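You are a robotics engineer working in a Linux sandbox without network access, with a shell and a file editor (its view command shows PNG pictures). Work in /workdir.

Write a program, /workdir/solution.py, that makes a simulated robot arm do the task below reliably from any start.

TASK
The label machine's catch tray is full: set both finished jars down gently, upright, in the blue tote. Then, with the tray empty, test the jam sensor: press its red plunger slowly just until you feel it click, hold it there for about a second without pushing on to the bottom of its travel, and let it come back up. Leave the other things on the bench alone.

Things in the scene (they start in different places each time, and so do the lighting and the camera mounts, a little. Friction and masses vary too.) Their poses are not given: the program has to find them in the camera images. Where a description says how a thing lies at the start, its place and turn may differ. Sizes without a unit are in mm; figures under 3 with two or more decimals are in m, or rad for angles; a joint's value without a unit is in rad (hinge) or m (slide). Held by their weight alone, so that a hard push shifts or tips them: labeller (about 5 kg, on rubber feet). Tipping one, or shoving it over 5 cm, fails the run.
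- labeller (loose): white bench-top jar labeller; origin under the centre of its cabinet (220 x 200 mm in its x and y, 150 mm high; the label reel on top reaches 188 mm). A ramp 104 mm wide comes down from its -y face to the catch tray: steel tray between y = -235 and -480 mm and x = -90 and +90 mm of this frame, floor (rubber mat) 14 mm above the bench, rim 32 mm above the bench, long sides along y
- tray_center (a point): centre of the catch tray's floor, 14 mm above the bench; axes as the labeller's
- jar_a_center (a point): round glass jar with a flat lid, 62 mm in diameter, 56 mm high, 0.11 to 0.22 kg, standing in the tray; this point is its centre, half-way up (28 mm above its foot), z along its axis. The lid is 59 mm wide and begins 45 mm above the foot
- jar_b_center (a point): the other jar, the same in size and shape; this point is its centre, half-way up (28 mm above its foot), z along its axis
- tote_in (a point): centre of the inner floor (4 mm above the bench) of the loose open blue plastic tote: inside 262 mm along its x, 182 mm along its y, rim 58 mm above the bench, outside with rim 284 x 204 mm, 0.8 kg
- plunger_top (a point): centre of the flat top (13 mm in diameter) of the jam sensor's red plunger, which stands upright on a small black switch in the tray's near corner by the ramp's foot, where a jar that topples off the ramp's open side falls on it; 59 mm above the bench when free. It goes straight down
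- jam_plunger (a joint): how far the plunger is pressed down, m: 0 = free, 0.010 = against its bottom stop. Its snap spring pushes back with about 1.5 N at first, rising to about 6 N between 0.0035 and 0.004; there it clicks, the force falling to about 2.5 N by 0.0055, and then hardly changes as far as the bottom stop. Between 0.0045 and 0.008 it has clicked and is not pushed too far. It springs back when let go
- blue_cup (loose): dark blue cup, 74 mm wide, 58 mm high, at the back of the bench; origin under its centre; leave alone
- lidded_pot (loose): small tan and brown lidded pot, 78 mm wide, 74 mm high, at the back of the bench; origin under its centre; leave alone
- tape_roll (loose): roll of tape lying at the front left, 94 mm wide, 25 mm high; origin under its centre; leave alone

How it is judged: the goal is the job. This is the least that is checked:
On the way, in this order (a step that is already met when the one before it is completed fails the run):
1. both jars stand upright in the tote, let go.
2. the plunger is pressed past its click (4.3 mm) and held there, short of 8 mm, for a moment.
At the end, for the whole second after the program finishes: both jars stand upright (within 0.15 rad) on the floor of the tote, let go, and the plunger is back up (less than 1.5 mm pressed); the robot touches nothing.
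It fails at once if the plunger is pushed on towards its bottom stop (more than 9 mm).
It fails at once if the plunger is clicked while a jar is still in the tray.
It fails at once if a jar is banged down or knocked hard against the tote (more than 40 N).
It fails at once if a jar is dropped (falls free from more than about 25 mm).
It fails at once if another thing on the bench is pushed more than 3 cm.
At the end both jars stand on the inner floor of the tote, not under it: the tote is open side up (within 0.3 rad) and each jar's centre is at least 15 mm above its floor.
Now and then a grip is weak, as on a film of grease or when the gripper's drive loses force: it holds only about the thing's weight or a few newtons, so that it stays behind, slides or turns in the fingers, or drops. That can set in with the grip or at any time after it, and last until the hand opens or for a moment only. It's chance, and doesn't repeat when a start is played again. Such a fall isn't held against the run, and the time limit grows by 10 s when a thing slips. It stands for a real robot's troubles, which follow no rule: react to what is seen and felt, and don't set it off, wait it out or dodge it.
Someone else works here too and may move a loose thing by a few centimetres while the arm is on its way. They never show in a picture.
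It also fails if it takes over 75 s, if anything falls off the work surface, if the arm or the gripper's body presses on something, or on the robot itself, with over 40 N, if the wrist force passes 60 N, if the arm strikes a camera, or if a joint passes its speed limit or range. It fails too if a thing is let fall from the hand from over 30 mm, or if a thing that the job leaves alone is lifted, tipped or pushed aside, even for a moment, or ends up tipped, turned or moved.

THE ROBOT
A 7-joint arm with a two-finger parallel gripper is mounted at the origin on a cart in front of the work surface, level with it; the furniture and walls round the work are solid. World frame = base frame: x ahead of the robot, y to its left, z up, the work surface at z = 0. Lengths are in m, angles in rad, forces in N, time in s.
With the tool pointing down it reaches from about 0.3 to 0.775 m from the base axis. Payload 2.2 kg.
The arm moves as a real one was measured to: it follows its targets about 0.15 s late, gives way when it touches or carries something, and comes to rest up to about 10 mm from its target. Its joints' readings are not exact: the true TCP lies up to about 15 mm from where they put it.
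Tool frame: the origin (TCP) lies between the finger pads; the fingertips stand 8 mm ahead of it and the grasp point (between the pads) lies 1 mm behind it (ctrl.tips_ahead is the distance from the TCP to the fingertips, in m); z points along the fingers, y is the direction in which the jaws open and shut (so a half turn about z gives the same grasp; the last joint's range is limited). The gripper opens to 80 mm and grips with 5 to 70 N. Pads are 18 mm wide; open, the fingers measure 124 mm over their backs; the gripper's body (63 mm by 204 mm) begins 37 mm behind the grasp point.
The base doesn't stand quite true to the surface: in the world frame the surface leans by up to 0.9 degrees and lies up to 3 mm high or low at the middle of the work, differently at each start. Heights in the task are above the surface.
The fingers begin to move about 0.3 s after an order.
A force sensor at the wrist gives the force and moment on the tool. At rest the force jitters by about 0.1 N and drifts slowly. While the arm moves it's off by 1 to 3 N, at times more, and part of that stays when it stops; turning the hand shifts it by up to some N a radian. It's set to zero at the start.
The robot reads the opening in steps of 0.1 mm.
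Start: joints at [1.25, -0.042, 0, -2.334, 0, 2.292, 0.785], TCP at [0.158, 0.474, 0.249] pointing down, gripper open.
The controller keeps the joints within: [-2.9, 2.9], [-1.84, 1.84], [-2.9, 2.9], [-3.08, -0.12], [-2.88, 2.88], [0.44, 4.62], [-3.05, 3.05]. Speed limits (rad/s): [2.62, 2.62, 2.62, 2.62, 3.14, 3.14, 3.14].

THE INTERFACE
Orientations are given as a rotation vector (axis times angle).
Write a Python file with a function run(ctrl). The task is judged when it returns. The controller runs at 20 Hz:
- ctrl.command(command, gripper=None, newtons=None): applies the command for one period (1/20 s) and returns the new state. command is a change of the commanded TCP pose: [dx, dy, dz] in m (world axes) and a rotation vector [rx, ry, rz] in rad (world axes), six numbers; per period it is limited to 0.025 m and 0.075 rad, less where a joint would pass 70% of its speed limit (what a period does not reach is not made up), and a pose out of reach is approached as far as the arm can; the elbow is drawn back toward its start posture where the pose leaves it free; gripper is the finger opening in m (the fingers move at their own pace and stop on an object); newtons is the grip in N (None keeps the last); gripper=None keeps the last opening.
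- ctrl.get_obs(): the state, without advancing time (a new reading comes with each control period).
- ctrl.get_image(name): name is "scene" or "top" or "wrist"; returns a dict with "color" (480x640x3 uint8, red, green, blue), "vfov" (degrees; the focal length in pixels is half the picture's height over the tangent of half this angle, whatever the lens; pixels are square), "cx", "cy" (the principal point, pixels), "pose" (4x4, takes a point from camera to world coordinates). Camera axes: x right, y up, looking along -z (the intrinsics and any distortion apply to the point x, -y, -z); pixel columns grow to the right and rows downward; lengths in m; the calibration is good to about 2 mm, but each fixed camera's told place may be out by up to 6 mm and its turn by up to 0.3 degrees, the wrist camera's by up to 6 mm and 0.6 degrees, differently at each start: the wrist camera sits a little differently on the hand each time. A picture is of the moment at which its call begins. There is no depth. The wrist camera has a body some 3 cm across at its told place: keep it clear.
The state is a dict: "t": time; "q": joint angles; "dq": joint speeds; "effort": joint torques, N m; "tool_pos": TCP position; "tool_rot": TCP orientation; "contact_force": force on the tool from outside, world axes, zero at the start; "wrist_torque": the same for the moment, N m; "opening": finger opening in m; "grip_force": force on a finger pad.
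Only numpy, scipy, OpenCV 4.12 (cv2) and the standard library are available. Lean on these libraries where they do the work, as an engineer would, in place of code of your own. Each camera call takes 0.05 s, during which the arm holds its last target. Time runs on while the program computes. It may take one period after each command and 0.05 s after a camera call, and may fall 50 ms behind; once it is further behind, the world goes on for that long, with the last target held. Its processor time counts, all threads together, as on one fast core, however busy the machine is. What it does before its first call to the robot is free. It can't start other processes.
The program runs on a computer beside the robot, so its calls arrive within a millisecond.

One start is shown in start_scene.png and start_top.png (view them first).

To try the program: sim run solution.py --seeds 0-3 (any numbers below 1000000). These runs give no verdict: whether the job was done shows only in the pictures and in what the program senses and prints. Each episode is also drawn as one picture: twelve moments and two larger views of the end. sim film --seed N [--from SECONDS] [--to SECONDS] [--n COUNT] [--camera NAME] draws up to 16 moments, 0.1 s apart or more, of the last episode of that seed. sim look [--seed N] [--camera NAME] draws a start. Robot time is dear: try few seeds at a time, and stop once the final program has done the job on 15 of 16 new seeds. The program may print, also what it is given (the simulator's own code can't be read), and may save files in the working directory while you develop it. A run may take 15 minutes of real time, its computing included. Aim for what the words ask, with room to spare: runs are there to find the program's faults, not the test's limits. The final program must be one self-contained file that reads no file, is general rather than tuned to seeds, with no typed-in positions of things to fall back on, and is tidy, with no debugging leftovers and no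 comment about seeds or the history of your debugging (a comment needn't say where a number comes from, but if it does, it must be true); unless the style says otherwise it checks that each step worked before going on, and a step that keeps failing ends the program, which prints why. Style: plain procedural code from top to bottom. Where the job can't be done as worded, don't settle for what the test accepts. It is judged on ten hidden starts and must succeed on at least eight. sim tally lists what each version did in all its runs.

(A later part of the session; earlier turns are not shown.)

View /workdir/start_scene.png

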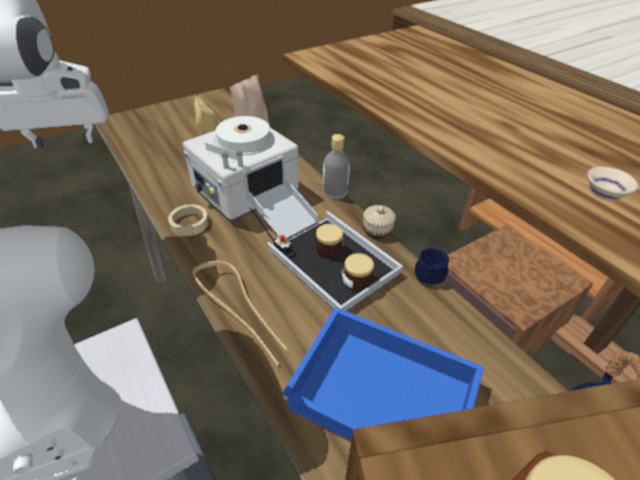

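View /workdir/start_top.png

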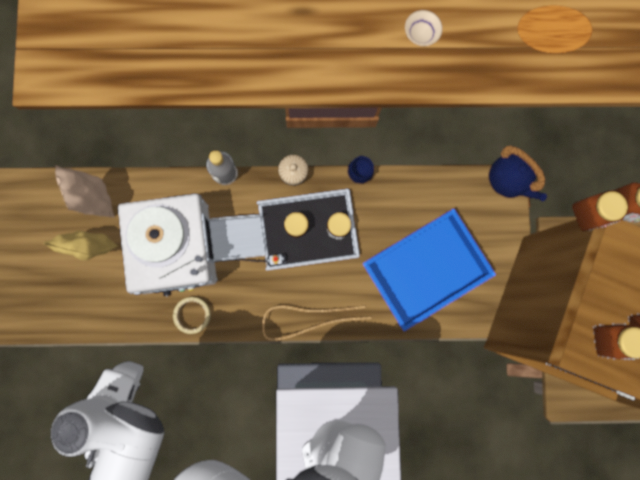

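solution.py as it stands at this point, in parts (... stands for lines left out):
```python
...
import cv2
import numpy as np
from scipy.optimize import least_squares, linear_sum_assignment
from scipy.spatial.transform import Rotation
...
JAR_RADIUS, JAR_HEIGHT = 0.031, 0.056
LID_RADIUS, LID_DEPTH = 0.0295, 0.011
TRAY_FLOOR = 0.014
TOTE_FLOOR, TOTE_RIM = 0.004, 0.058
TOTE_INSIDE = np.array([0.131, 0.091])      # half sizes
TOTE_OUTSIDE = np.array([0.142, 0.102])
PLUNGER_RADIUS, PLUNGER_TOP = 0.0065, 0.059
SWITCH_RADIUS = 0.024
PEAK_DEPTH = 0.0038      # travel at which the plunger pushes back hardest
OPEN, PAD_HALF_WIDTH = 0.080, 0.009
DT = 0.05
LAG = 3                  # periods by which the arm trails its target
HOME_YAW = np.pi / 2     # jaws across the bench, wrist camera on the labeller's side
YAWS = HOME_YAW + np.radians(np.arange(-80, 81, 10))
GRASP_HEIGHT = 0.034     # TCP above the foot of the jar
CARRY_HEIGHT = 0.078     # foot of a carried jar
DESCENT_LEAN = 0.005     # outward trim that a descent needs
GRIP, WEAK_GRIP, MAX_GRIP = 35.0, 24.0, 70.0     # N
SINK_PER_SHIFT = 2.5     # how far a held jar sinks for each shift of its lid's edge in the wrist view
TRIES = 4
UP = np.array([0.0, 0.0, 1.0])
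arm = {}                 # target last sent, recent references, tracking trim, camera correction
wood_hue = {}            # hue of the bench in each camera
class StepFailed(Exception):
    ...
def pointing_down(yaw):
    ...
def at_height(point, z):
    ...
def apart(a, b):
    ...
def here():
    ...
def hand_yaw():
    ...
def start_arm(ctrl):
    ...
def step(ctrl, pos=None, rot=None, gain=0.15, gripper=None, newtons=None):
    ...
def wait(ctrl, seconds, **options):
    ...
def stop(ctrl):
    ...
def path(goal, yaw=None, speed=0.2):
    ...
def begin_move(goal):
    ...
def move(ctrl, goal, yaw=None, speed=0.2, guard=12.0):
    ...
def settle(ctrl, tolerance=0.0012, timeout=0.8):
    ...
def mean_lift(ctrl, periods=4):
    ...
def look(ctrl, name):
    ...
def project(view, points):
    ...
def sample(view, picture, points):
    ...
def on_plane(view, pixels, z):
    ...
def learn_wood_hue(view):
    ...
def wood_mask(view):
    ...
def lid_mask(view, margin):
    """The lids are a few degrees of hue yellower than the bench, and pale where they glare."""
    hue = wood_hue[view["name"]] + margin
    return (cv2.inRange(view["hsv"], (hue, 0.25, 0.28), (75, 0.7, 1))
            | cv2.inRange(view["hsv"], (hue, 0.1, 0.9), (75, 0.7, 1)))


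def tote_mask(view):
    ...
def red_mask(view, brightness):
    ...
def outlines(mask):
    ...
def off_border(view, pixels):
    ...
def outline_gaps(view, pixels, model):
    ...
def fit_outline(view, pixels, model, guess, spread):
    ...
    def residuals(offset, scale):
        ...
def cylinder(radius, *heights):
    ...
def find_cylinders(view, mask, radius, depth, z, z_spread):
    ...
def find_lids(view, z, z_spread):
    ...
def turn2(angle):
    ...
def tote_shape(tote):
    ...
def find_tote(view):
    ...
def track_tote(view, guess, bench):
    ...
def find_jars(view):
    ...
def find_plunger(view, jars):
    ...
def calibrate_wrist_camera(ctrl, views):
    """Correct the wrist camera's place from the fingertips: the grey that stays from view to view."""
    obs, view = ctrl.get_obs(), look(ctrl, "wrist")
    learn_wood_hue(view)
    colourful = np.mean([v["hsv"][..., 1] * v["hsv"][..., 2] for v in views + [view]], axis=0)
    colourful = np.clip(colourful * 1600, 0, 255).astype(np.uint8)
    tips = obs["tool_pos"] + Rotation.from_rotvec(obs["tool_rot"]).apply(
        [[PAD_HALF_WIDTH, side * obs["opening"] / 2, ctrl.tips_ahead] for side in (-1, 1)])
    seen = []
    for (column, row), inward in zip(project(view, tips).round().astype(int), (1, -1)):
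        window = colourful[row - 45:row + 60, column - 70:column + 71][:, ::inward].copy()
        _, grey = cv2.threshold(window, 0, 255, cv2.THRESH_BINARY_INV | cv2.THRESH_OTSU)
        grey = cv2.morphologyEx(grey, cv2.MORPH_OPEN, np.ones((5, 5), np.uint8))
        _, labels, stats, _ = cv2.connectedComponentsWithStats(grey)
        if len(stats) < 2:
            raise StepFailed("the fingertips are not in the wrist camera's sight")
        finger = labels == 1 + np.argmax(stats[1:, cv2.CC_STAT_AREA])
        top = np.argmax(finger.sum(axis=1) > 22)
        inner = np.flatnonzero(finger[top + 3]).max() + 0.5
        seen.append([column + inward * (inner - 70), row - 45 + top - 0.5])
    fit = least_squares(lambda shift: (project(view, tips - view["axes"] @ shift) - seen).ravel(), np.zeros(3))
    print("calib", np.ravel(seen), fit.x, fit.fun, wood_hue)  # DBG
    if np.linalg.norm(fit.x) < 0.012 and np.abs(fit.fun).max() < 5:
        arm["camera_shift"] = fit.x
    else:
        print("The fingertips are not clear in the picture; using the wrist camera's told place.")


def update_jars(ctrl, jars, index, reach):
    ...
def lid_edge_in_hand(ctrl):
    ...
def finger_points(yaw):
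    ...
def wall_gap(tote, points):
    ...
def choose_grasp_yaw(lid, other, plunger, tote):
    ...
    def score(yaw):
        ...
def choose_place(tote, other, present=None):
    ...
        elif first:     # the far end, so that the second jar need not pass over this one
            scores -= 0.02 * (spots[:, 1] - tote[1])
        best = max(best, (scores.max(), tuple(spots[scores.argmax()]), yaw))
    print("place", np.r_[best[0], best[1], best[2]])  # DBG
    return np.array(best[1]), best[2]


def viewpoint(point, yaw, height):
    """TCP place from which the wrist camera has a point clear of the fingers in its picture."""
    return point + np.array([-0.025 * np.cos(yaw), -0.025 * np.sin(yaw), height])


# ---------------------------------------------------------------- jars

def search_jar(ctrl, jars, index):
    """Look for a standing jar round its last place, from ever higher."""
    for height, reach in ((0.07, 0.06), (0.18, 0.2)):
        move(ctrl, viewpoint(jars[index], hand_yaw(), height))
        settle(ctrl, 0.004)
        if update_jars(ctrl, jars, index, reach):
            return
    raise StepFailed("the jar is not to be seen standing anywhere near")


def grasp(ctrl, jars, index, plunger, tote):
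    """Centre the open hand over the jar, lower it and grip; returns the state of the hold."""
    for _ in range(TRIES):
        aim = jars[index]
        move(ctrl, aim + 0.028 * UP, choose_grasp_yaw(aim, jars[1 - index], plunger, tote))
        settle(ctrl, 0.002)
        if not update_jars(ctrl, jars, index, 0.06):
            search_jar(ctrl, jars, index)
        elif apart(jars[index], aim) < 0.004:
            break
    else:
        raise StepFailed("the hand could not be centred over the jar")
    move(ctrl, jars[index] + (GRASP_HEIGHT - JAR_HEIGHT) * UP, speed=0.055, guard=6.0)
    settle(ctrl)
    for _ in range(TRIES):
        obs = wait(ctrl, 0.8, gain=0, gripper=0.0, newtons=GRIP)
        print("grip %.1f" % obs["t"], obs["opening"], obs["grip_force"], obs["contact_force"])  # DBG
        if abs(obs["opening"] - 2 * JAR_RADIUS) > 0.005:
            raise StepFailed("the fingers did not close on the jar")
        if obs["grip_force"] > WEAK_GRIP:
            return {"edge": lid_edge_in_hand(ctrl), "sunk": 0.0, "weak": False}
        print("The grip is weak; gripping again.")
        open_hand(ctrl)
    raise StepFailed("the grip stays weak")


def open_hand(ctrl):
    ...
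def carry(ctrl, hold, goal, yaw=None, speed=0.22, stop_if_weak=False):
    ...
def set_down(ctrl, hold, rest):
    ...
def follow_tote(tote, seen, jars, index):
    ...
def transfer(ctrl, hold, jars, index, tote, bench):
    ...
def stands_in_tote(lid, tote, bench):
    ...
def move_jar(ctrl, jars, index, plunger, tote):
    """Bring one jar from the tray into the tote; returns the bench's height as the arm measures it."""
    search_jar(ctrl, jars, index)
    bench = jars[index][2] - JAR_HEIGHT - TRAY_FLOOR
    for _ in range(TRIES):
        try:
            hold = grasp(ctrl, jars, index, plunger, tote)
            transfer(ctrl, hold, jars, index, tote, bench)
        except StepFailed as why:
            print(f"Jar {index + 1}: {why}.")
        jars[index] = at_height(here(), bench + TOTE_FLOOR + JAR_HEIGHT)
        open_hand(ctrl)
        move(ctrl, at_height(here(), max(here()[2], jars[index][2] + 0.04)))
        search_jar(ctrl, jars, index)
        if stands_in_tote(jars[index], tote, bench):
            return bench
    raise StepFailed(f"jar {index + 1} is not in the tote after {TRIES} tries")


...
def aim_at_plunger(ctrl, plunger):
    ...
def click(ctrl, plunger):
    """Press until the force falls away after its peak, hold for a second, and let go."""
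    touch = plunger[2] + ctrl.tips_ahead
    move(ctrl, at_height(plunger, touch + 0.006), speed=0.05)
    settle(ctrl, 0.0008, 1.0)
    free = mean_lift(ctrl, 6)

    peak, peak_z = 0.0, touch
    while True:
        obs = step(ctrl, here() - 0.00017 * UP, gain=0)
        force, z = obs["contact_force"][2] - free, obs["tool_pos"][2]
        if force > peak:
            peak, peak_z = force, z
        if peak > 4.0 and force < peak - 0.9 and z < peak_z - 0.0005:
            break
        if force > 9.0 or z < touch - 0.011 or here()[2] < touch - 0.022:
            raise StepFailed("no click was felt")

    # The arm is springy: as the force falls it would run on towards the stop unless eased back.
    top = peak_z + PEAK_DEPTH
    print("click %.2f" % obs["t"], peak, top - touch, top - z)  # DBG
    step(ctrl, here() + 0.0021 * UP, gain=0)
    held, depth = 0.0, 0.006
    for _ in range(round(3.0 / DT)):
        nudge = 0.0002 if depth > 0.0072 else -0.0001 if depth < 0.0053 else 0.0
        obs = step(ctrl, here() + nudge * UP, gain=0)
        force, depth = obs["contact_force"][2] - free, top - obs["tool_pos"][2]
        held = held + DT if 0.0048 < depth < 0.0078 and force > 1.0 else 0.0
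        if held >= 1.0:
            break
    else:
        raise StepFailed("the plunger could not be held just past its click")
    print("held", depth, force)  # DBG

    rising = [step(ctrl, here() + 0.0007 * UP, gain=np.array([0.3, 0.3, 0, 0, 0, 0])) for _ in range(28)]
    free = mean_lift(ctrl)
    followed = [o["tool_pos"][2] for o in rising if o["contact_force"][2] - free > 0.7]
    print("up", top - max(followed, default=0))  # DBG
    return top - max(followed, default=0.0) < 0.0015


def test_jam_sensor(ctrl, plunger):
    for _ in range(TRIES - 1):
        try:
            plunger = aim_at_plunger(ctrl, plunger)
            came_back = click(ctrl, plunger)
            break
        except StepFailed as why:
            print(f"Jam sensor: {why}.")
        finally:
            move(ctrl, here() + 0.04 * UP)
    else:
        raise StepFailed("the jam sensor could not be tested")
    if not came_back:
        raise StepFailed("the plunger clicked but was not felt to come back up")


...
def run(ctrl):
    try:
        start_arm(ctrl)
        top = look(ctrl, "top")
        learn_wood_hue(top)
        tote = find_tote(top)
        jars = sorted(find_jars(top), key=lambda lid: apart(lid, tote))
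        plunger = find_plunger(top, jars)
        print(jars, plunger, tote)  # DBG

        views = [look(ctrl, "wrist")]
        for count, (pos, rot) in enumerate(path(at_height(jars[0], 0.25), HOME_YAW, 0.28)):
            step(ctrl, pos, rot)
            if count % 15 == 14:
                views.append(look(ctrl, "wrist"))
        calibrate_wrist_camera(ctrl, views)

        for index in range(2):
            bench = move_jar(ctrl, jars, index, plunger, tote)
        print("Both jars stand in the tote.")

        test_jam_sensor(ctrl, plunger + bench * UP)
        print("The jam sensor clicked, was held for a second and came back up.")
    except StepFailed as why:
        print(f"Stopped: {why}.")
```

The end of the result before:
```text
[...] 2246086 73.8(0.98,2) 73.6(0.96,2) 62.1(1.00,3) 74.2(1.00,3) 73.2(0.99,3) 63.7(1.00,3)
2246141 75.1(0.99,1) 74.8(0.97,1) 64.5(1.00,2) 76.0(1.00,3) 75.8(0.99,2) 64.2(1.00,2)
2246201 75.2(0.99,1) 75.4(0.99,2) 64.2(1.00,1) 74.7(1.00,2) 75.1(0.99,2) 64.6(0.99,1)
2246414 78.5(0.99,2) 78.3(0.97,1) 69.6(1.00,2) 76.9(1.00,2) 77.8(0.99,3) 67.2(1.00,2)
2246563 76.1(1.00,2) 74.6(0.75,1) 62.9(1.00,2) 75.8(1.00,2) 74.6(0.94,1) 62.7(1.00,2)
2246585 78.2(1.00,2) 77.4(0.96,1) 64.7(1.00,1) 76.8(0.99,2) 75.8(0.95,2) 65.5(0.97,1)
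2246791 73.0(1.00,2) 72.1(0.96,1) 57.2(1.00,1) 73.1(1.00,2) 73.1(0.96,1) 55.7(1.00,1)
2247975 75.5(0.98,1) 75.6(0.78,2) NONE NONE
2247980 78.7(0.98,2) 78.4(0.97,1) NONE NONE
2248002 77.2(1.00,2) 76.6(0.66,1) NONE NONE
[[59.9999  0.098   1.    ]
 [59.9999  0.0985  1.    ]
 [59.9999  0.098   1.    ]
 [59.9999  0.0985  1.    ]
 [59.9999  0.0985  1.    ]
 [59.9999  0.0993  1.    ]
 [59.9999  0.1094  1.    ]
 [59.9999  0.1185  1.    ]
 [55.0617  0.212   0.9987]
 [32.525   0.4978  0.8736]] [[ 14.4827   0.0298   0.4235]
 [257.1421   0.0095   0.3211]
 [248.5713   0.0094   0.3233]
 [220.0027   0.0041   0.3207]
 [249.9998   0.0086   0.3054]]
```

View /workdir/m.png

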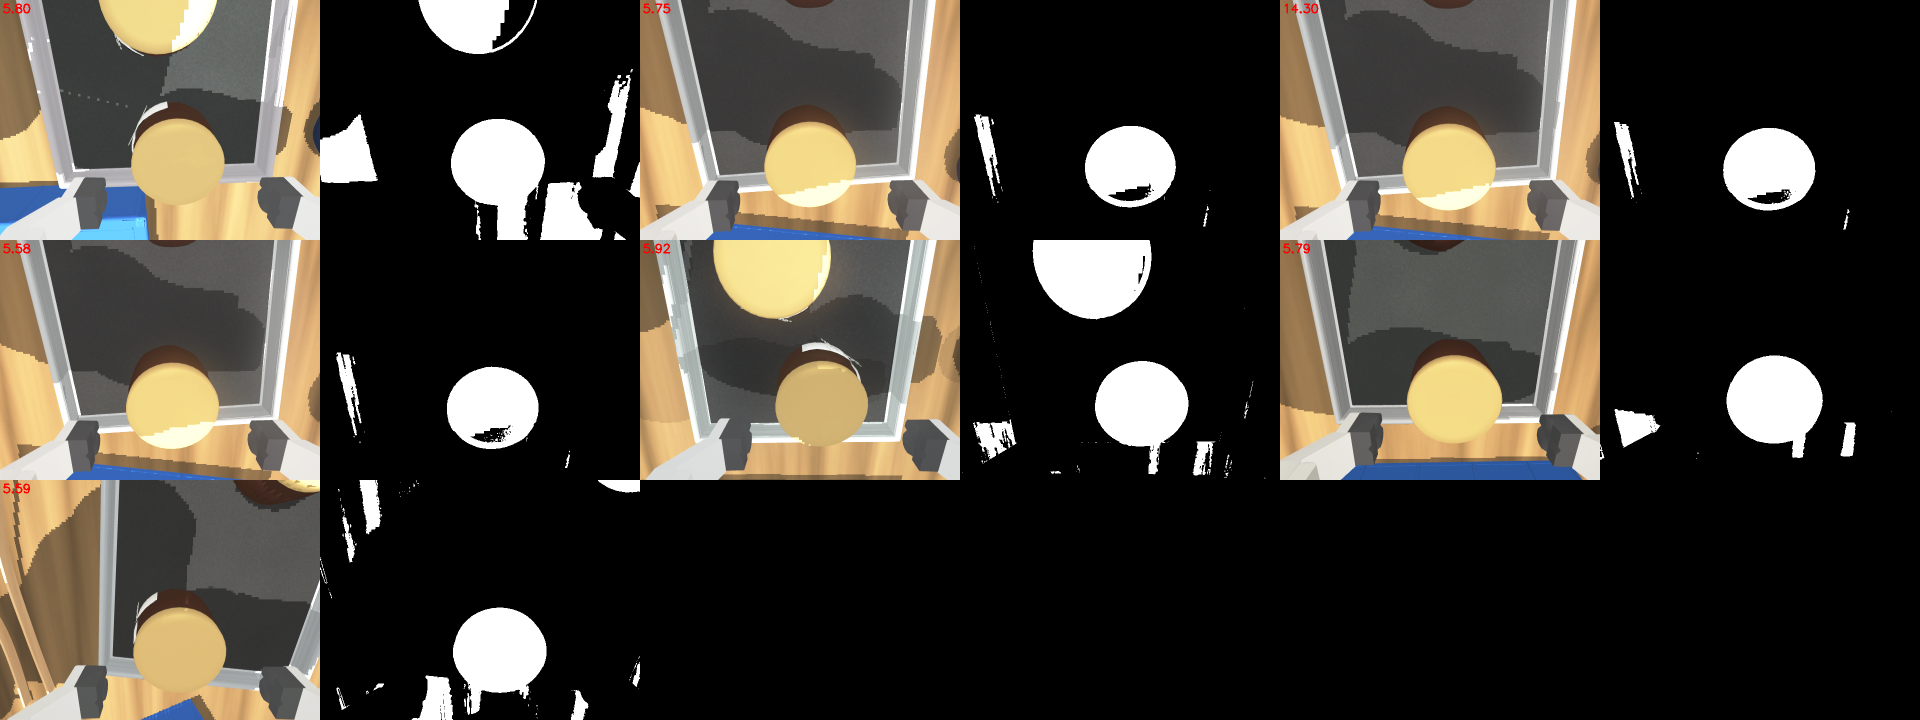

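```bash
cd /workdir; python3 - <<'E'
s=open('solution.py').read()
def rep(a,b):
    global s
    assert a in s,a
    s=s.replace(a,b)
a=s.index("def viewpoint"); b=s.index("    move(ctrl, jars[index] + (GRASP_HEIGHT - JAR_HEIGHT)")
s=s[:a]+'''# ---------------------------------------------------------------- jars

def search_jar(ctrl, jars, index, set_back=0.05):
    """Look for a standing jar round its last place, from ever higher.

    Setting the hand back puts the camera nearly above the lid, which then shows against the mat.
    """
    yaw = hand_yaw()
    for height, reach in ((0.07, 0.06), (0.2, 0.2)):
        move(ctrl, jars[index] + [-set_back * np.cos(yaw), -set_back * np.sin(yaw), height])
        settle(ctrl, 0.004)
        if update_jars(ctrl, jars, index, reach):
            return
    raise StepFailed(f"jar {index + 1} is not seen standing near its last place; it may have toppled")


def grasp(ctrl, jars, index, plunger, tote):
    """Centre the open hand over the jar, lower it and grip; returns the state of the hold."""
    seen_twice = False
    for _ in range(TRIES):
        aim, close_up = jars[index], list(jars)
        move(ctrl, aim + 0.028 * UP, choose_grasp_yaw(aim, jars[1 - index], plunger, tote))
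        settle(ctrl, 0.002)
        if seen_twice or (update_jars(ctrl, close_up, index, 0.06) and apart(close_up[index], aim) < 0.005):
            break
        search_jar(ctrl, jars, index)
        seen_twice = apart(jars[index], aim) < 0.004
    else:
        raise StepFailed("the hand could not be centred over the jar")
'''+s[b:]
rep('''        move(ctrl, at_height(here(), max(here()[2], jars[index][2] + 0.04)))
        search_jar(ctrl, jars, index)
''','''        search_jar(ctrl, jars, index, set_back=0.0)
''')
rep("(hue, 0.1, 0.9), (75, 0.7, 1)","(hue, 0.08, 0.92), (75, 0.7, 1)")
a=s.index("    followed = ["); b=s.index("def test_jam_sensor")
s=s[:a]+'''    last = max((k for k, o in enumerate(rising) if o["contact_force"][2] - free > 0.7), default=0)
    parted = np.mean([o["tool_pos"][2] for o in rising[last:last + 2]])
    print("up", top - parted)  # DBG
    return top - parted < 0.0015


'''+s[b:]
rep('''hold for a second, and let go."""''','''hold for a second and let go.

    Returns whether the plunger was felt to follow the fingers all the way back up.
    """''')
rep('''    print("held", depth, force)  # DBG\n''','''    print(f"The plunger clicked at {peak:.1f} N and was held {1000 * depth:.1f} mm down.")\n''')
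rep('print("The jam sensor clicked, was held for a second and came back up.")','print("The plunger is back up; the job is done.")')
rep('print("Both jars stand in the tote.")','print("Both jars stand in the tote and the tray is empty.")')
rep('''    if np.linalg.norm(fit.x) < 0.012''','''    if np.linalg.norm(fit.x) < 0.012''')
open('dbg.py','w').write(s)
open('solution.py','w').write(''.join(l for l in s.splitlines(True) if '# DBG' not in l))
E
sim run dbg.py --seeds 19,3,13,18 > out.txt; grep -vE "track|plunger \[|calib|^    \[arr|printed" out.txt; cat solution.py
```

```text
seed 19: ran (47.28 s, 0.23 s of it while the program computed)
  peaks (forces smoothed over 0.04 s; joint_speed as a share of its limit): {'wrist_N': 5.99, 'joint_speed': 0.41}
    lids 4.2 [array([0.58740627, 0.05703956, 0.0778571 ])] [0.58720557 0.06574061 0.0698906 ]
    lids 5.6 [array([0.58830151, 0.05665085, 0.07573466])] [0.58740627 0.05703956 0.0778571 ]
    grip 8.3 0.061388 34.97579926159233 [-0.46632731 -0.04987248  1.88914413]
    place [ 0.025103    0.63762963 -0.24076998  2.0943951 ]
    place [ 0.02262785  0.63738699 -0.25583205  2.0943951 ]
    down 14.6 -0.0021064696651388534 -1.9982849710077015 [-0.96711694  1.048627    1.62957448] {'edge': np.float64(0.03550000000000002), 'sunk': 0.0, 'weak': False}
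    lids 16.5 [array([ 0.63690285, -0.25783052,  0.06230053])] [ 0.63738699 -0.25583205  0.0678571 ]
    lids 19.0 [array([0.5501605 , 0.14931622, 0.0771922 ])] [0.54945475 0.15809461 0.07011706]
    lids 20.5 [array([0.5509166 , 0.14983662, 0.07664689])] [0.5501605  0.14931622 0.0771922 ]
    grip 23.3 0.061388 34.980697946157306 [-0.06802965 -0.1142199   0.43376166]
    place [ 0.02746387  0.53721135 -0.20994876  2.0943951 ]
    place [ 0.02559142  0.53591158 -0.22296937  2.0943951 ]
    down 30.0 -0.002997507134392577 -1.6260355078375133 [-1.34173496  0.35819768  1.87043607] {'edge': np.float64(0.03625000000000002), 'sunk': 0.0, 'weak': False}
    lids 31.8 [array([ 0.5359198 , -0.22297115,  0.06036582]), array([ 0.639575  , -0.25772704,  0.063155  ])] [ 0.53591158 -0.22296937  0.0671922 ]
    Both jars stand in the tote and the tray is empty.
    click 42.83 5.942254599381184 -0.0006124409411265991 0.00507957235071918
    The plunger clicked at 5.9 N and was held 6.9 mm down.
    up -1.597458815787156e-05
    The plunger is back up; the job is done.
seed 3: ran (47.77 s, 0.12 s of it while the program computed)
  peaks (forces smoothed over 0.04 s; joint_speed as a share of its limit): {'wrist_N': 5.76, 'joint_speed': 0.43}; upsets: ['tote was moved 25 mm at 3.4 s']
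    lids 4.8 [array([ 0.57714881, -0.08496391,  0.07330704])] [ 0.57464691 -0.08689336  0.06989512]
    lids 6.1 [array([ 0.5786442 , -0.08459517,  0.07332998])] [ 0.57714881 -0.08496391  0.07330704]
    grip 8.8 0.061491 34.963013171218336 [-0.3815373  -0.08341459  1.46923047]
    place [ 0.02331622  0.46901521 -0.23255081  2.44346095]
    place [ 0.02246805  0.4723013  -0.23447613  2.44346095]
    down 14.5 -0.0043811890625153616 -2.1279738253264675 [-3.08704057  1.93502258  6.64070464] {'edge': np.float64(0.03600000000000002), 'sunk': 0.0, 'weak': False}
    lids 16.4 [array([ 0.47177217, -0.23694892,  0.05824413])] [ 0.4723013  -0.23447613  0.06330704]
    lids 18.3 [array([0.56548585, 0.0107407 , 0.07320912])] [0.56276015 0.01048263 0.06990672]
    lids 19.7 [array([0.56784677, 0.01321882, 0.07307334])] [0.56548585 0.0107407  0.07320912]
    grip 22.5 0.061491 34.944338612258434 [-0.31928499  0.00464263  1.14923125]
    place [ 0.02681811  0.36406827 -0.23799119  0.87266463]
    place [ 0.02723619  0.36396601 -0.23858085  0.87266463]
    down 28.8 -0.007351783126829173 -1.766522782463893 [-3.2882472   0.6050103   8.95739348] {'edge': np.float64(0.03750000000000002), 'sunk': 0.0, 'weak': False}
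    lids 30.7 [array([ 0.36945676, -0.24091527,  0.05530749]), array([ 0.47488423, -0.23473244,  0.05752653])] [ 0.36396601 -0.23858085  0.06320912]
    Both jars stand in the tote and the tray is empty.
    click 43.32 5.88313753925148 -0.0002601095255041902 0.004563168534827994
    The plunger clicked at 5.9 N and was held 6.1 mm down.
    up -0.00036446934597415825
    The plunger is back up; the job is done.
seed 13: ran (46.62 s, 0.17 s of it while the program computed)
  peaks (forces smoothed over 0.04 s; joint_speed as a share of its limit): {'wrist_N': 7.65, 'joint_speed': 0.45}; upsets: ['tote was moved 32 mm at 3.5 s']
    lids 4.8 [array([ 0.57247679, -0.08767993,  0.07636041])] [ 0.57337128 -0.08370415  0.07012851]
    lids 6.1 [array([ 0.54550149, -0.00111944,  0.0750329 ]), array([ 0.57351738, -0.08784003,  0.07468874])] [ 0.57247679 -0.08767993  0.07636041]
    grip 8.9 0.061388 35.00005066394806 [0.3872282  0.11966878 1.99620181]
    place [ 0.02445748  0.47355579 -0.30748263  0.6981317 ]
    place [ 0.02292879  0.47805137 -0.31528878  0.6981317 ]
    down 14.9 -0.002162814200468481 -1.0995691168227684 [-0.62248022  1.00587564  2.38048066] {'edge': np.float64(0.03600000000000002), 'sunk': 0.0, 'weak': False}
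    lids 16.8 [array([ 0.48126724, -0.31930953,  0.06259586])] [ 0.47805137 -0.31528878  0.06636041]
    lids 19.0 [array([ 0.54883753, -0.00109274,  0.07756695])] [0.54659927 0.00287908 0.06993268]
    lids 21.1 [array([ 0.5469082 , -0.00147995,  0.07458923])] [ 0.54883753 -0.00109274  0.07756695]
    grip 23.1 0.061285 35.00052094459534 [-0.54792613  0.11763014  2.12504067]
    place [ 0.02516667  0.57843183 -0.31480468  2.26892803]
    place [ 0.02341231  0.57430804 -0.32328295  2.26892803]
    down 29.5 0.0005798893254841467 -1.491471162704684 [-0.50568475  0.4651689   2.09247543] {'edge': np.float64(0.03725000000000002), 'sunk': 0.0, 'weak': False}
    lids 31.4 [array([ 0.57473535, -0.32470182,  0.0624705 ]), array([ 0.47728558, -0.31950903,  0.06348871])] [ 0.57430804 -0.32328295  0.06756695]
    Both jars stand in the tote and the tray is empty.
    click 42.17 5.925653361055295 -0.0006379078335050081 0.004626296539000541
    The plunger clicked at 5.9 N and was held 6.1 mm down.
    up -7.811751367980957e-05
    The plunger is back up; the job is done.
seed 18: ran (50.38 s, 0.23 s of it while the program computed)
  peaks (forces smoothed over 0.04 s; joint_speed as a share of its limit): {'wrist_N': 6.0, 'joint_speed': 0.37}; upsets: ['tote was moved 35 mm at 13.5 s']
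    lids 4.4 [array([0.49844612, 0.01067357, 0.07734486])] [0.49602446 0.0166576  0.06988596]
    lids 5.7 [] [0.49844612 0.01067357 0.07734486]
    lids 6.7 [array([0.49858195, 0.01007776, 0.07733007])] [0.49844612 0.01067357 0.07734486]
    grip 10.6 0.0618 9.128770977258682 [ 0.74210481 -0.2131558   0.39780504]
    The grip is weak; gripping again.
    grip 11.9 0.061388 34.96009485796094 [-0.5854013   0.01809232  1.16520582]
    place [ 0.03234553  0.47174415 -0.19831871  1.57079633]
    place [ 0.02795088  0.50719948 -0.19023812  1.57079633]
    down 17.8 -0.0021899451072407428 -1.5634365289651724 [-2.25299547  2.55065666  7.36941532] {'edge': np.float64(0.03575000000000002), 'sunk': 0.0, 'weak': False}
    lids 19.7 [array([ 0.51057331, -0.1914557 ,  0.06497941])] [ 0.50719948 -0.19023812  0.06734486]
    lids 21.5 [array([0.56561781, 0.13272811, 0.07884924])] [0.56152997 0.13941294 0.06988676]
    lids 23.1 [array([0.56563802, 0.13273558, 0.07870128])] [0.56561781 0.13272811 0.07884924]
    grip 25.1 0.0618 6.618850082159042 [ 0.04699727 -0.21419285  0.63353856]
    The grip is weak; gripping again.
    grip 26.4 0.061388 34.98767903773114 [-0.97409294 -0.29543096  1.57380445]
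    place [ 0.02144325  0.55533846 -0.25558505  1.57079633]
    place [ 0.0212449   0.55223346 -0.25684095  1.57079633]
    down 32.8 0.00020581396668170604 -1.4542007996318471 [-0.76875514  0.81969467  1.68590272] {'edge': np.float64(0.03700000000000002), 'sunk': 0.0, 'weak': False}
    lids 34.7 [array([ 0.50905824, -0.19190186,  0.0640474 ]), array([ 0.55420846, -0.25765984,  0.0659803 ])] [ 0.55223346 -0.25684095  0.06884924]
    Both jars stand in the tote and the tray is empty.
    click 45.92 6.018901514786796 -0.0011280957461966973 0.004734465064571161
    The plunger clicked at 6.0 N and was held 6.4 mm down.
    up -0.00019908079339661655
    The plunger is back up; the job is done.
seed 3 drawn, picture: /workdir/pics/film_27_3.png
seed 13 drawn, picture: /workdir/pics/film_27_13.png
seed 18 drawn, picture: /workdir/pics/film_27_18.png
seed 19 drawn, picture: /workdir/pics/film_27_19.png
4 run
"""Move two jars from the labeller's tray into the tote, then click the jam sensor.

The top camera gives rough places. The wrist camera, calibrated on the fingertips, measures
each thing from close by. The wrist force tells when a jar has landed and when the plunger clicks.
"""
import cv2
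import numpy as np
from scipy.optimize import least_squares, linear_sum_assignment
from scipy.spatial.transform import Rotation

cv2.setNumThreads(1)

# Sizes in m, heights above the bench.
JAR_RADIUS, JAR_HEIGHT = 0.031, 0.056
LID_RADIUS, LID_DEPTH = 0.0295, 0.011
TRAY_FLOOR = 0.014
TOTE_FLOOR, TOTE_RIM = 0.004, 0.058
TOTE_INSIDE = np.array([0.131, 0.091])      # half sizes
TOTE_OUTSIDE = np.array([0.142, 0.102])
PLUNGER_RADIUS, PLUNGER_TOP = 0.0065, 0.059
SWITCH_RADIUS = 0.024
PEAK_DEPTH = 0.0038      # travel at which the plunger pushes back hardest
OPEN, PAD_HALF_WIDTH = 0.080, 0.009

DT = 0.05
LAG = 3                  # periods by which the arm trails its target
HOME_YAW = np.pi / 2     # jaws across the bench, wrist camera on the labeller's side
YAWS = HOME_YAW + np.radians(np.arange(-80, 81, 10))
GRASP_HEIGHT = 0.034     # TCP above the foot of the jar
CARRY_HEIGHT = 0.078     # foot of a carried jar
DESCENT_LEAN = 0.005     # outward trim that a descent needs
GRIP, WEAK_GRIP, MAX_GRIP = 35.0, 24.0, 70.0     # N
SINK_PER_SHIFT = 2.5     # how far a held jar sinks for each shift of its lid's edge in the wrist view
TRIES = 4
UP = np.array([0.0, 0.0, 1.0])

arm = {}                 # target last sent, recent references, tracking trim, camera correction
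wood_hue = {}            # hue of the bench in each camera


class StepFailed(Exception):
    """A step could not be done; the message says why."""


# ---------------------------------------------------------------- motion

def pointing_down(yaw):
    return Rotation.from_euler("xz", [np.pi, yaw])


def at_height(point, z):
    return np.array([point[0], point[1], z])


def apart(a, b):
    """Distance seen from above."""
    return np.linalg.norm(np.asarray(a)[..., :2] - np.asarray(b)[..., :2], axis=-1)


def here():
    return arm["refs"][-1][0].copy()


def hand_yaw():
    forward = arm["refs"][-1][1].apply([1, 0, 0])
    return np.arctan2(forward[1], forward[0])


def start_arm(ctrl):
    obs = ctrl.get_obs()
    pose = np.array(obs["tool_pos"]), Rotation.from_rotvec(obs["tool_rot"])
    arm.update(sent=pose, refs=[pose] * (LAG + 1), trim=np.zeros(6), camera_shift=np.zeros(3))


def step(ctrl, pos=None, rot=None, gain=0.15, gripper=None, newtons=None):
    """Run one period towards a pose; an integrator trims away the arm's sag and friction."""
    pos = here() if pos is None else pos
    rot = arm["refs"][-1][1] if rot is None else rot
    arm["refs"] = arm["refs"][1:] + [(pos, rot)]
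    sent_pos, sent_rot = arm["sent"]
    move_by = pos + arm["trim"][:3] - sent_pos
    turn_by = (Rotation.from_rotvec(arm["trim"][3:]) * rot * sent_rot.inv()).as_rotvec()
    move_by *= min(1.0, 0.024 / (np.linalg.norm(move_by) + 1e-12))
    turn_by *= min(1.0, 0.070 / (np.linalg.norm(turn_by) + 1e-12))
    obs = ctrl.command(np.r_[move_by, turn_by], gripper, newtons)
    arm["sent"] = (sent_pos + move_by, Rotation.from_rotvec(turn_by) * sent_rot)

    due_pos, due_rot = arm["refs"][0]
    error = np.r_[due_pos - obs["tool_pos"],
                  (due_rot * Rotation.from_rotvec(obs["tool_rot"]).inv()).as_rotvec()]
    limit = np.repeat([0.004, 0.02], 3)
    arm["trim"] = np.clip(arm["trim"] + gain * np.clip(error, -limit, limit), -4 * limit, 4 * limit)
    return obs


def wait(ctrl, seconds, **options):
    for _ in range(round(seconds / DT)):
        obs = step(ctrl, **options)
    return obs


def stop(ctrl):
    """Take the place the hand has reached as its target."""
    arm["refs"] = [(np.array(ctrl.get_obs()["tool_pos"]), arm["refs"][-1][1])] * (LAG + 1)


def path(goal, yaw=None, speed=0.2):
    """Poses, one a period, of a smooth straight move from the present reference."""
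    pos0, rot0 = arm["refs"][-1]
    turn = np.zeros(3) if yaw is None else (pointing_down(yaw) * rot0.inv()).as_rotvec()
    length = np.linalg.norm(goal - pos0)
    count = int(max(length / speed, np.sqrt(length / 0.2), np.linalg.norm(turn) / 0.8) / DT) + 2
    shares = (1 - np.cos(np.linspace(0, np.pi, count + 1)[1:])) / 2
    return [(pos0 + s * (goal - pos0), Rotation.from_rotvec(s * turn) * rot0) for s in shares]


def begin_move(goal):
    """Ready the arm for a move; returns the direction in which an obstacle would push back."""
    back = (here() - goal) / (np.linalg.norm(here() - goal) + 1e-9)
    if back[2] > 0.9:
        # Joint friction draws a descending hand towards the base; lean against that from the outset.
        outward = at_height(goal, 0) / apart(goal, [0, 0])
        arm["trim"][:3] += outward * max(DESCENT_LEAN - arm["trim"][:3] @ outward, 0)
    return back


def move(ctrl, goal, yaw=None, speed=0.2, guard=12.0):
    """Move in a straight line, stopping if the force against the motion grows by `guard` newtons."""
    before, back = np.array(ctrl.get_obs()["contact_force"]), begin_move(goal)
    for pos, rot in path(goal, yaw, speed):
        if (step(ctrl, pos, rot)["contact_force"] - before) @ back > guard:
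            stop(ctrl)
            raise StepFailed("the hand met something on its way")


def settle(ctrl, tolerance=0.0012, timeout=0.8):
    wait(ctrl, LAG * DT)
    for _ in range(round(timeout / DT)):
        if np.linalg.norm(step(ctrl)["tool_pos"] - here()) < tolerance:
            break


def mean_lift(ctrl, periods=4):
    """Upward force on the tool, averaged while the hand rests."""
    return np.mean([step(ctrl, gain=0)["contact_force"][2] for _ in range(periods)])


# ---------------------------------------------------------------- vision

def look(ctrl, name):
    image = ctrl.get_image(name)
    pose = np.array(image["pose"])
    axes = pose[:3, :3] * [1, -1, -1]
    colour = image["color"].astype(np.float32) / 255
    if name == "wrist":
        colour = cv2.blur(colour, (3, 3))
    return {"name": name, "hsv": cv2.cvtColor(colour, cv2.COLOR_RGB2HSV), "axes": axes,
            "origin": pose[:3, 3] + (axes @ arm["camera_shift"] if name == "wrist" else 0),
            "focal": colour.shape[0] / 2 / np.tan(np.radians(image["vfov"]) / 2),
            "centre": np.array([image["cx"], image["cy"]])}


def project(view, points):
    local = (np.asarray(points) - view["origin"]) @ view["axes"]
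    return view["centre"] + view["focal"] * local[..., :2] / local[..., 2:]


def sample(view, picture, points):
    """A picture's values where the given world points show."""
    columns, rows = np.clip(project(view, points).round().astype(int), 0, np.array(picture.shape[1::-1]) - 1).T
    return picture[rows, columns]


def on_plane(view, pixels, z):
    flat = (np.asarray(pixels, float) - view["centre"]) / view["focal"]
    rays = np.concatenate([flat, np.ones_like(flat[..., :1])], axis=-1) @ view["axes"].T
    return view["origin"] + rays * (z - view["origin"][2]) / rays[..., 2:]


def learn_wood_hue(view):
    warm = cv2.inRange(view["hsv"], (22, 0.35, 0.25), (45, 0.8, 0.95)) > 0
< truncated lines 276-439 >
...       _, labels, stats, _ = cv2.connectedComponentsWithStats(grey)
        if len(stats) < 2:
            raise StepFailed("the fingertips are not in the wrist camera's sight")
        finger = labels == 1 + np.argmax(stats[1:, cv2.CC_STAT_AREA])
        top = np.argmax(finger.sum(axis=1) > 22)
        inner = np.flatnonzero(finger[top + 3]).max() + 0.5
        seen.append([column + inward * (inner - 70), row - 45 + top - 0.5])
    fit = least_squares(lambda shift: (project(view, tips - view["axes"] @ shift) - seen).ravel(), np.zeros(3))
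    if np.linalg.norm(fit.x) < 0.012 and np.abs(fit.fun).max() < 5:
        arm["camera_shift"] = fit.x
    else:
        print("The fingertips are not clear in the picture; using the wrist camera's told place.")


def update_jars(ctrl, jars, index, reach):
    """Update the jars that the wrist camera sees within reach of their last places; is this one among them?"""
    lids = find_lids(look(ctrl, "wrist"), jars[index][2], 0.02)
    if not lids:
        return False
    distances = np.array([apart(lids, jar) for jar in jars])
    matches = [(j, k) for j, k in zip(*linear_sum_assignment(distances)) if distances[j, k] < reach]
    for j, k in matches:
        jars[j] = lids[k]
    return any(j == index for j, _ in matches)


def lid_edge_in_hand(ctrl):
    """How far the held jar's lid seems to reach from the TCP towards the wrist camera."""
    obs, view = ctrl.get_obs(), look(ctrl, "wrist")
    reach = np.arange(0.015, 0.07, 0.00025)
    line = obs["tool_pos"] + Rotation.from_rotvec(obs["tool_rot"]).apply(
        np.outer(reach, [1, 0, 0]) + [0, 0, GRASP_HEIGHT - JAR_HEIGHT])
    on_lid = sample(view, lid_mask(view, -6.0), line) > 0
    off_lid = np.convolve(on_lid, np.ones(8), "valid") == 0
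    return reach[np.argmax(off_lid)] if off_lid.any() else reach[-1]


# ---------------------------------------------------------------- planning

def finger_points(yaw):
    """Corners of the open fingers round the TCP, seen from above."""
    return np.array([[x, y] for x in (-0.011, 0.011) for y in (-0.06, -0.04, 0.04, 0.06)]) @ turn2(yaw).T


def wall_gap(tote, points):
    """Distance from points to the tote's nearest inner wall; negative outside."""
    return (TOTE_INSIDE - np.abs((np.asarray(points)[..., :2] - tote[:2]) @ turn2(tote[3]))).min(axis=-1)


def choose_grasp_yaw(lid, other, plunger, tote):
    """Turn of the hand that keeps the open fingers clear of the other jar, the switch and the tote."""
    def score(yaw):
        fingers = lid[:2] + finger_points(yaw)
        walls = wall_gap(tote, fingers)
        gap = min(0.025, apart(fingers, other).min() - JAR_RADIUS, apart(fingers, plunger).min() - SWITCH_RADIUS,
                  walls.min() if wall_gap(tote, lid) > 0 else -walls.max() - 0.011)
        return gap - 0.005 * abs(yaw - HOME_YAW)
    return max(YAWS, key=score)


def choose_place(tote, other, present=None):
    """Spot in the tote and turn of the hand with the most room for the jar, fingers and hand."""
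    grid = np.mgrid[-0.09:0.091:0.005, -0.045:0.046:0.005].reshape(2, -1).T
    first = wall_gap(tote, other) < 0
    if first:
        grid = grid[np.abs(grid[:, 0]) > 0.054]
    spots = tote[:2] + grid @ turn2(tote[3]).T
    best = (-np.inf,)
    for yaw in YAWS:
        fingers = spots[:, None] + finger_points(yaw)
        body = spots[:, None] + np.array([[x, y] for x in (-0.032, 0.032) for y in (-0.102, 0.102)]) @ turn2(yaw).T
        scores = np.min([
            wall_gap(tote, spots) - JAR_RADIUS,
            wall_gap(tote, fingers).min(axis=1),
            apart(spots, other) - 2 * JAR_RADIUS,
            apart(fingers, other).min(axis=1) - JAR_RADIUS,
            # Furniture may stand right behind the tote, so the hand hardly overhangs that side.
            np.where(body[..., 1] < tote[1], wall_gap(tote, body) + 0.025, 1).min(axis=1)], axis=0)
        scores -= 0.004 * abs(yaw - HOME_YAW) + 0.3 * np.maximum(apart(spots, [0, 0]) - 0.72, 0)
        if present is not None:
            scores -= 0.15 * apart(spots, present) + 0.02 * abs(yaw - hand_yaw())
        elif first:     # the far end, so that the second jar need not pass over this one
            scores -= 0.02 * (spots[:, 1] - tote[1])
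        best = max(best, (scores.max(), tuple(spots[scores.argmax()]), yaw))
    return np.array(best[1]), best[2]


# ---------------------------------------------------------------- jars

def search_jar(ctrl, jars, index, set_back=0.05):
    """Look for a standing jar round its last place, from ever higher.

    Setting the hand back puts the camera nearly above the lid, which then shows against the mat.
    """
    yaw = hand_yaw()
    for height, reach in ((0.07, 0.06), (0.2, 0.2)):
        move(ctrl, jars[index] + [-set_back * np.cos(yaw), -set_back * np.sin(yaw), height])
        settle(ctrl, 0.004)
        if update_jars(ctrl, jars, index, reach):
            return
    raise StepFailed(f"jar {index + 1} is not seen standing near its last place; it may have toppled")


def grasp(ctrl, jars, index, plunger, tote):
    """Centre the open hand over the jar, lower it and grip; returns the state of the hold."""
    seen_twice = False
    for _ in range(TRIES):
        aim, close_up = jars[index], list(jars)
        move(ctrl, aim + 0.028 * UP, choose_grasp_yaw(aim, jars[1 - index], plunger, tote))
        settle(ctrl, 0.002)
        if seen_twice or (update_jars(ctrl, close_up, index, 0.06) and apart(close_up[index], aim) < 0.005):
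            break
        search_jar(ctrl, jars, index)
        seen_twice = apart(jars[index], aim) < 0.004
    else:
        raise StepFailed("the hand could not be centred over the jar")
    move(ctrl, jars[index] + (GRASP_HEIGHT - JAR_HEIGHT) * UP, speed=0.055, guard=6.0)
    settle(ctrl)
    for _ in range(TRIES):
        obs = wait(ctrl, 0.8, gain=0, gripper=0.0, newtons=GRIP)
        if abs(obs["opening"] - 2 * JAR_RADIUS) > 0.005:
            raise StepFailed("the fingers did not close on the jar")
        if obs["grip_force"] > WEAK_GRIP:
            return {"edge": lid_edge_in_hand(ctrl), "sunk": 0.0, "weak": False}
        print("The grip is weak; gripping again.")
        open_hand(ctrl)
    raise StepFailed("the grip stays weak")


def open_hand(ctrl):
    step(ctrl, gain=0, gripper=OPEN)
    for _ in range(round(2.0 / DT)):
        if step(ctrl, gain=0)["opening"] > OPEN - 0.003:
            return
    raise StepFailed("the hand does not open")


def carry(ctrl, hold, goal, yaw=None, speed=0.22, stop_if_weak=False):
    """Move with the jar, feeling and watching the grip; False if the move was cut short.

    The goal is for a jar that has not slid: the hand stays higher by as much as the jar has sunk.
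    """
    sunk = hold["sunk"]
    goal = goal + sunk * UP
    before, back = np.array(ctrl.get_obs()["contact_force"]), begin_move(goal)
    for count, (pos, rot) in enumerate(path(goal, yaw, speed)):
        obs = step(ctrl, pos + (hold["sunk"] - sunk) * UP, rot, newtons=MAX_GRIP if hold["weak"] else None)
        if obs["opening"] < 2 * LID_RADIUS - 0.004:
            stop(ctrl)
            raise StepFailed("it slipped out of the fingers")
        shift = lid_edge_in_hand(ctrl) - hold["edge"] if count % 3 == 2 else 0.0
        if shift > 0.001:
            hold["sunk"] = np.clip(SINK_PER_SHIFT * shift, hold["sunk"], 0.03)
        if not hold["weak"] and (obs["grip_force"] < WEAK_GRIP or abs(shift) > 0.0015):
            print("The grip has weakened or the jar has shifted in it.")
            hold["weak"] = True
        if (obs["contact_force"] - before) @ back > 7.0 or (hold["weak"] and stop_if_weak):
            stop(ctrl)
            return False
    return True


def set_down(ctrl, hold, rest):
    """Lower the jar nearly to where it should rest, then slowly until it is felt to be borne."""
    if here()[2] > rest[2] + 0.012 + hold["sunk"] and not carry(ctrl, hold, rest + 0.012 * UP, speed=0.09):
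        return False
    wait(ctrl, LAG * DT)
    hanging = mean_lift(ctrl, 3)
    while here()[2] > rest[2] - 0.016:
        obs = step(ctrl, here() - 0.0008 * UP, gain=0)
        if obs["contact_force"][2] - hanging > 3.0 and mean_lift(ctrl) - hanging > 3.0:
            break
    return True


def follow_tote(tote, seen, jars, index):
    """Take over the tote's newly seen pose; a jar already in it has gone along."""
    other = jars[1 - index]
    if wall_gap(tote, other) > 0:
        other[:2] = seen[:2] + turn2(seen[3] - tote[3]) @ (other[:2] - tote[:2])
    tote[:] = seen


def transfer(ctrl, hold, jars, index, tote, bench):
    """Set the gripped jar down in the tote, or back where it stood if that cannot be done safely."""
    start, height = here(), bench + CARRY_HEIGHT + GRASP_HEIGHT
    if carry(ctrl, hold, at_height(start, height), stop_if_weak=True):
        follow_tote(tote, track_tote(look(ctrl, "top"), tote, 0.0), jars, index)
        spot, yaw = choose_place(tote, jars[1 - index])
        for _ in range(TRIES - 1):
            if not carry(ctrl, hold, at_height(spot, height), yaw):
                break
            # Someone may have moved the tote meanwhile.
            wait(ctrl, 0.2)
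            rough = track_tote(look(ctrl, "top"), tote, 0.0)
            follow_tote(tote, track_tote(look(ctrl, "wrist"), rough, bench), jars, index)
            spot, yaw = choose_place(tote, jars[1 - index], spot)
            if (carry(ctrl, hold, at_height(spot, height), yaw)
                    and set_down(ctrl, hold, at_height(spot, bench + TOTE_FLOOR + GRASP_HEIGHT))):
                return
            print("The jar met something on its way down; looking again.")
        carry(ctrl, hold, at_height(here(), height + 0.015))
        carry(ctrl, hold, at_height(start, height + 0.015))
    print("Putting the jar back to grip it afresh.")
    set_down(ctrl, hold, start)


def stands_in_tote(lid, tote, bench):
    return wall_gap(tote, lid) > JAR_RADIUS / 2 and abs(lid[2] - bench - TOTE_FLOOR - JAR_HEIGHT) < 0.014


def move_jar(ctrl, jars, index, plunger, tote):
    """Bring one jar from the tray into the tote; returns the bench's height as the arm measures it."""
    search_jar(ctrl, jars, index)
    bench = jars[index][2] - JAR_HEIGHT - TRAY_FLOOR
    for _ in range(TRIES):
        try:
            hold = grasp(ctrl, jars, index, plunger, tote)
            transfer(ctrl, hold, jars, index, tote, bench)
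        except StepFailed as why:
            print(f"Jar {index + 1}: {why}.")
        jars[index] = at_height(here(), bench + TOTE_FLOOR + JAR_HEIGHT)
        open_hand(ctrl)
        search_jar(ctrl, jars, index, set_back=0.0)
        if stands_in_tote(jars[index], tote, bench):
            return bench
    raise StepFailed(f"jar {index + 1} is not in the tote after {TRIES} tries")


# ---------------------------------------------------------------- plunger

def aim_at_plunger(ctrl, plunger):
    """Come down over the plunger in two looks, with the fingers shut; returns the centre of its top."""
    step(ctrl, gripper=0.0, newtons=GRIP)
    for height, reach in ((0.07, 0.08), (0.036, 0.02)):
        move(ctrl, plunger + height * UP, HOME_YAW, 0.25)
        settle(ctrl, 0.002)
        view = look(ctrl, "wrist")
        found = find_cylinders(view, red_mask(view, 0.2), PLUNGER_RADIUS, 0.011, plunger[2], 0.001)
        found = [p for _, p in found if apart(p, plunger) < reach]
        if not found:
            raise StepFailed("the plunger is not in the wrist camera's sight")
        plunger = min(found, key=lambda p: apart(p, plunger))
    return plunger


def click(ctrl, plunger):
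    """Press until the force falls away after its peak, hold for a second and let go.

    Returns whether the plunger was felt to follow the fingers all the way back up.
    """
    touch = plunger[2] + ctrl.tips_ahead
    move(ctrl, at_height(plunger, touch + 0.006), speed=0.05)
    settle(ctrl, 0.0008, 1.0)
    free = mean_lift(ctrl, 6)

    peak, peak_z = 0.0, touch
    while True:
        obs = step(ctrl, here() - 0.00017 * UP, gain=0)
        force, z = obs["contact_force"][2] - free, obs["tool_pos"][2]
        if force > peak:
            peak, peak_z = force, z
        if peak > 4.0 and force < peak - 0.9 and z < peak_z - 0.0005:
            break
        if force > 9.0 or z < touch - 0.011 or here()[2] < touch - 0.022:
            raise StepFailed("no click was felt")

    # The arm is springy: as the force falls it would run on towards the stop unless eased back.
    top = peak_z + PEAK_DEPTH
    step(ctrl, here() + 0.0021 * UP, gain=0)
    held, depth = 0.0, 0.006
    for _ in range(round(3.0 / DT)):
        nudge = 0.0002 if depth > 0.0072 else -0.0001 if depth < 0.0053 else 0.0
        obs = step(ctrl, here() + nudge * UP, gain=0)
        force, depth = obs["contact_force"][2] - free, top - obs["tool_pos"][2]
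        held = held + DT if 0.0048 < depth < 0.0078 and force > 1.0 else 0.0
        if held >= 1.0:
            break
    else:
        raise StepFailed("the plunger could not be held just past its click")
    print(f"The plunger clicked at {peak:.1f} N and was held {1000 * depth:.1f} mm down.")

    rising = [step(ctrl, here() + 0.0007 * UP, gain=np.array([0.3, 0.3, 0, 0, 0, 0])) for _ in range(28)]
    free = mean_lift(ctrl)
    last = max((k for k, o in enumerate(rising) if o["contact_force"][2] - free > 0.7), default=0)
    parted = np.mean([o["tool_pos"][2] for o in rising[last:last + 2]])
    return top - parted < 0.0015


def test_jam_sensor(ctrl, plunger):
    for _ in range(TRIES - 1):
        try:
            plunger = aim_at_plunger(ctrl, plunger)
            came_back = click(ctrl, plunger)
            break
        except StepFailed as why:
            print(f"Jam sensor: {why}.")
        finally:
            move(ctrl, here() + 0.04 * UP)
    else:
        raise StepFailed("the jam sensor could not be tested")
    if not came_back:
        raise StepFailed("the plunger clicked but was not felt to come back up")


# ---------------------------------------------------------------- the job

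def run(ctrl):
    try:
        start_arm(ctrl)
        top = look(ctrl, "top")
        learn_wood_hue(top)
        tote = find_tote(top)
        jars = sorted(find_jars(top), key=lambda lid: apart(lid, tote))
        plunger = find_plunger(top, jars)

        views = [look(ctrl, "wrist")]
        for count, (pos, rot) in enumerate(path(at_height(jars[0], 0.25), HOME_YAW, 0.28)):
            step(ctrl, pos, rot)
            if count % 15 == 14:
                views.append(look(ctrl, "wrist"))
        calibrate_wrist_camera(ctrl, views)

        for index in range(2):
            bench = move_jar(ctrl, jars, index, plunger, tote)
        print("Both jars stand in the tote and the tray is empty.")

        test_jam_sensor(ctrl, plunger + bench * UP)
        print("The plunger is back up; the job is done.")
    except StepFailed as why:
        print(f"Stopped: {why}.")
```

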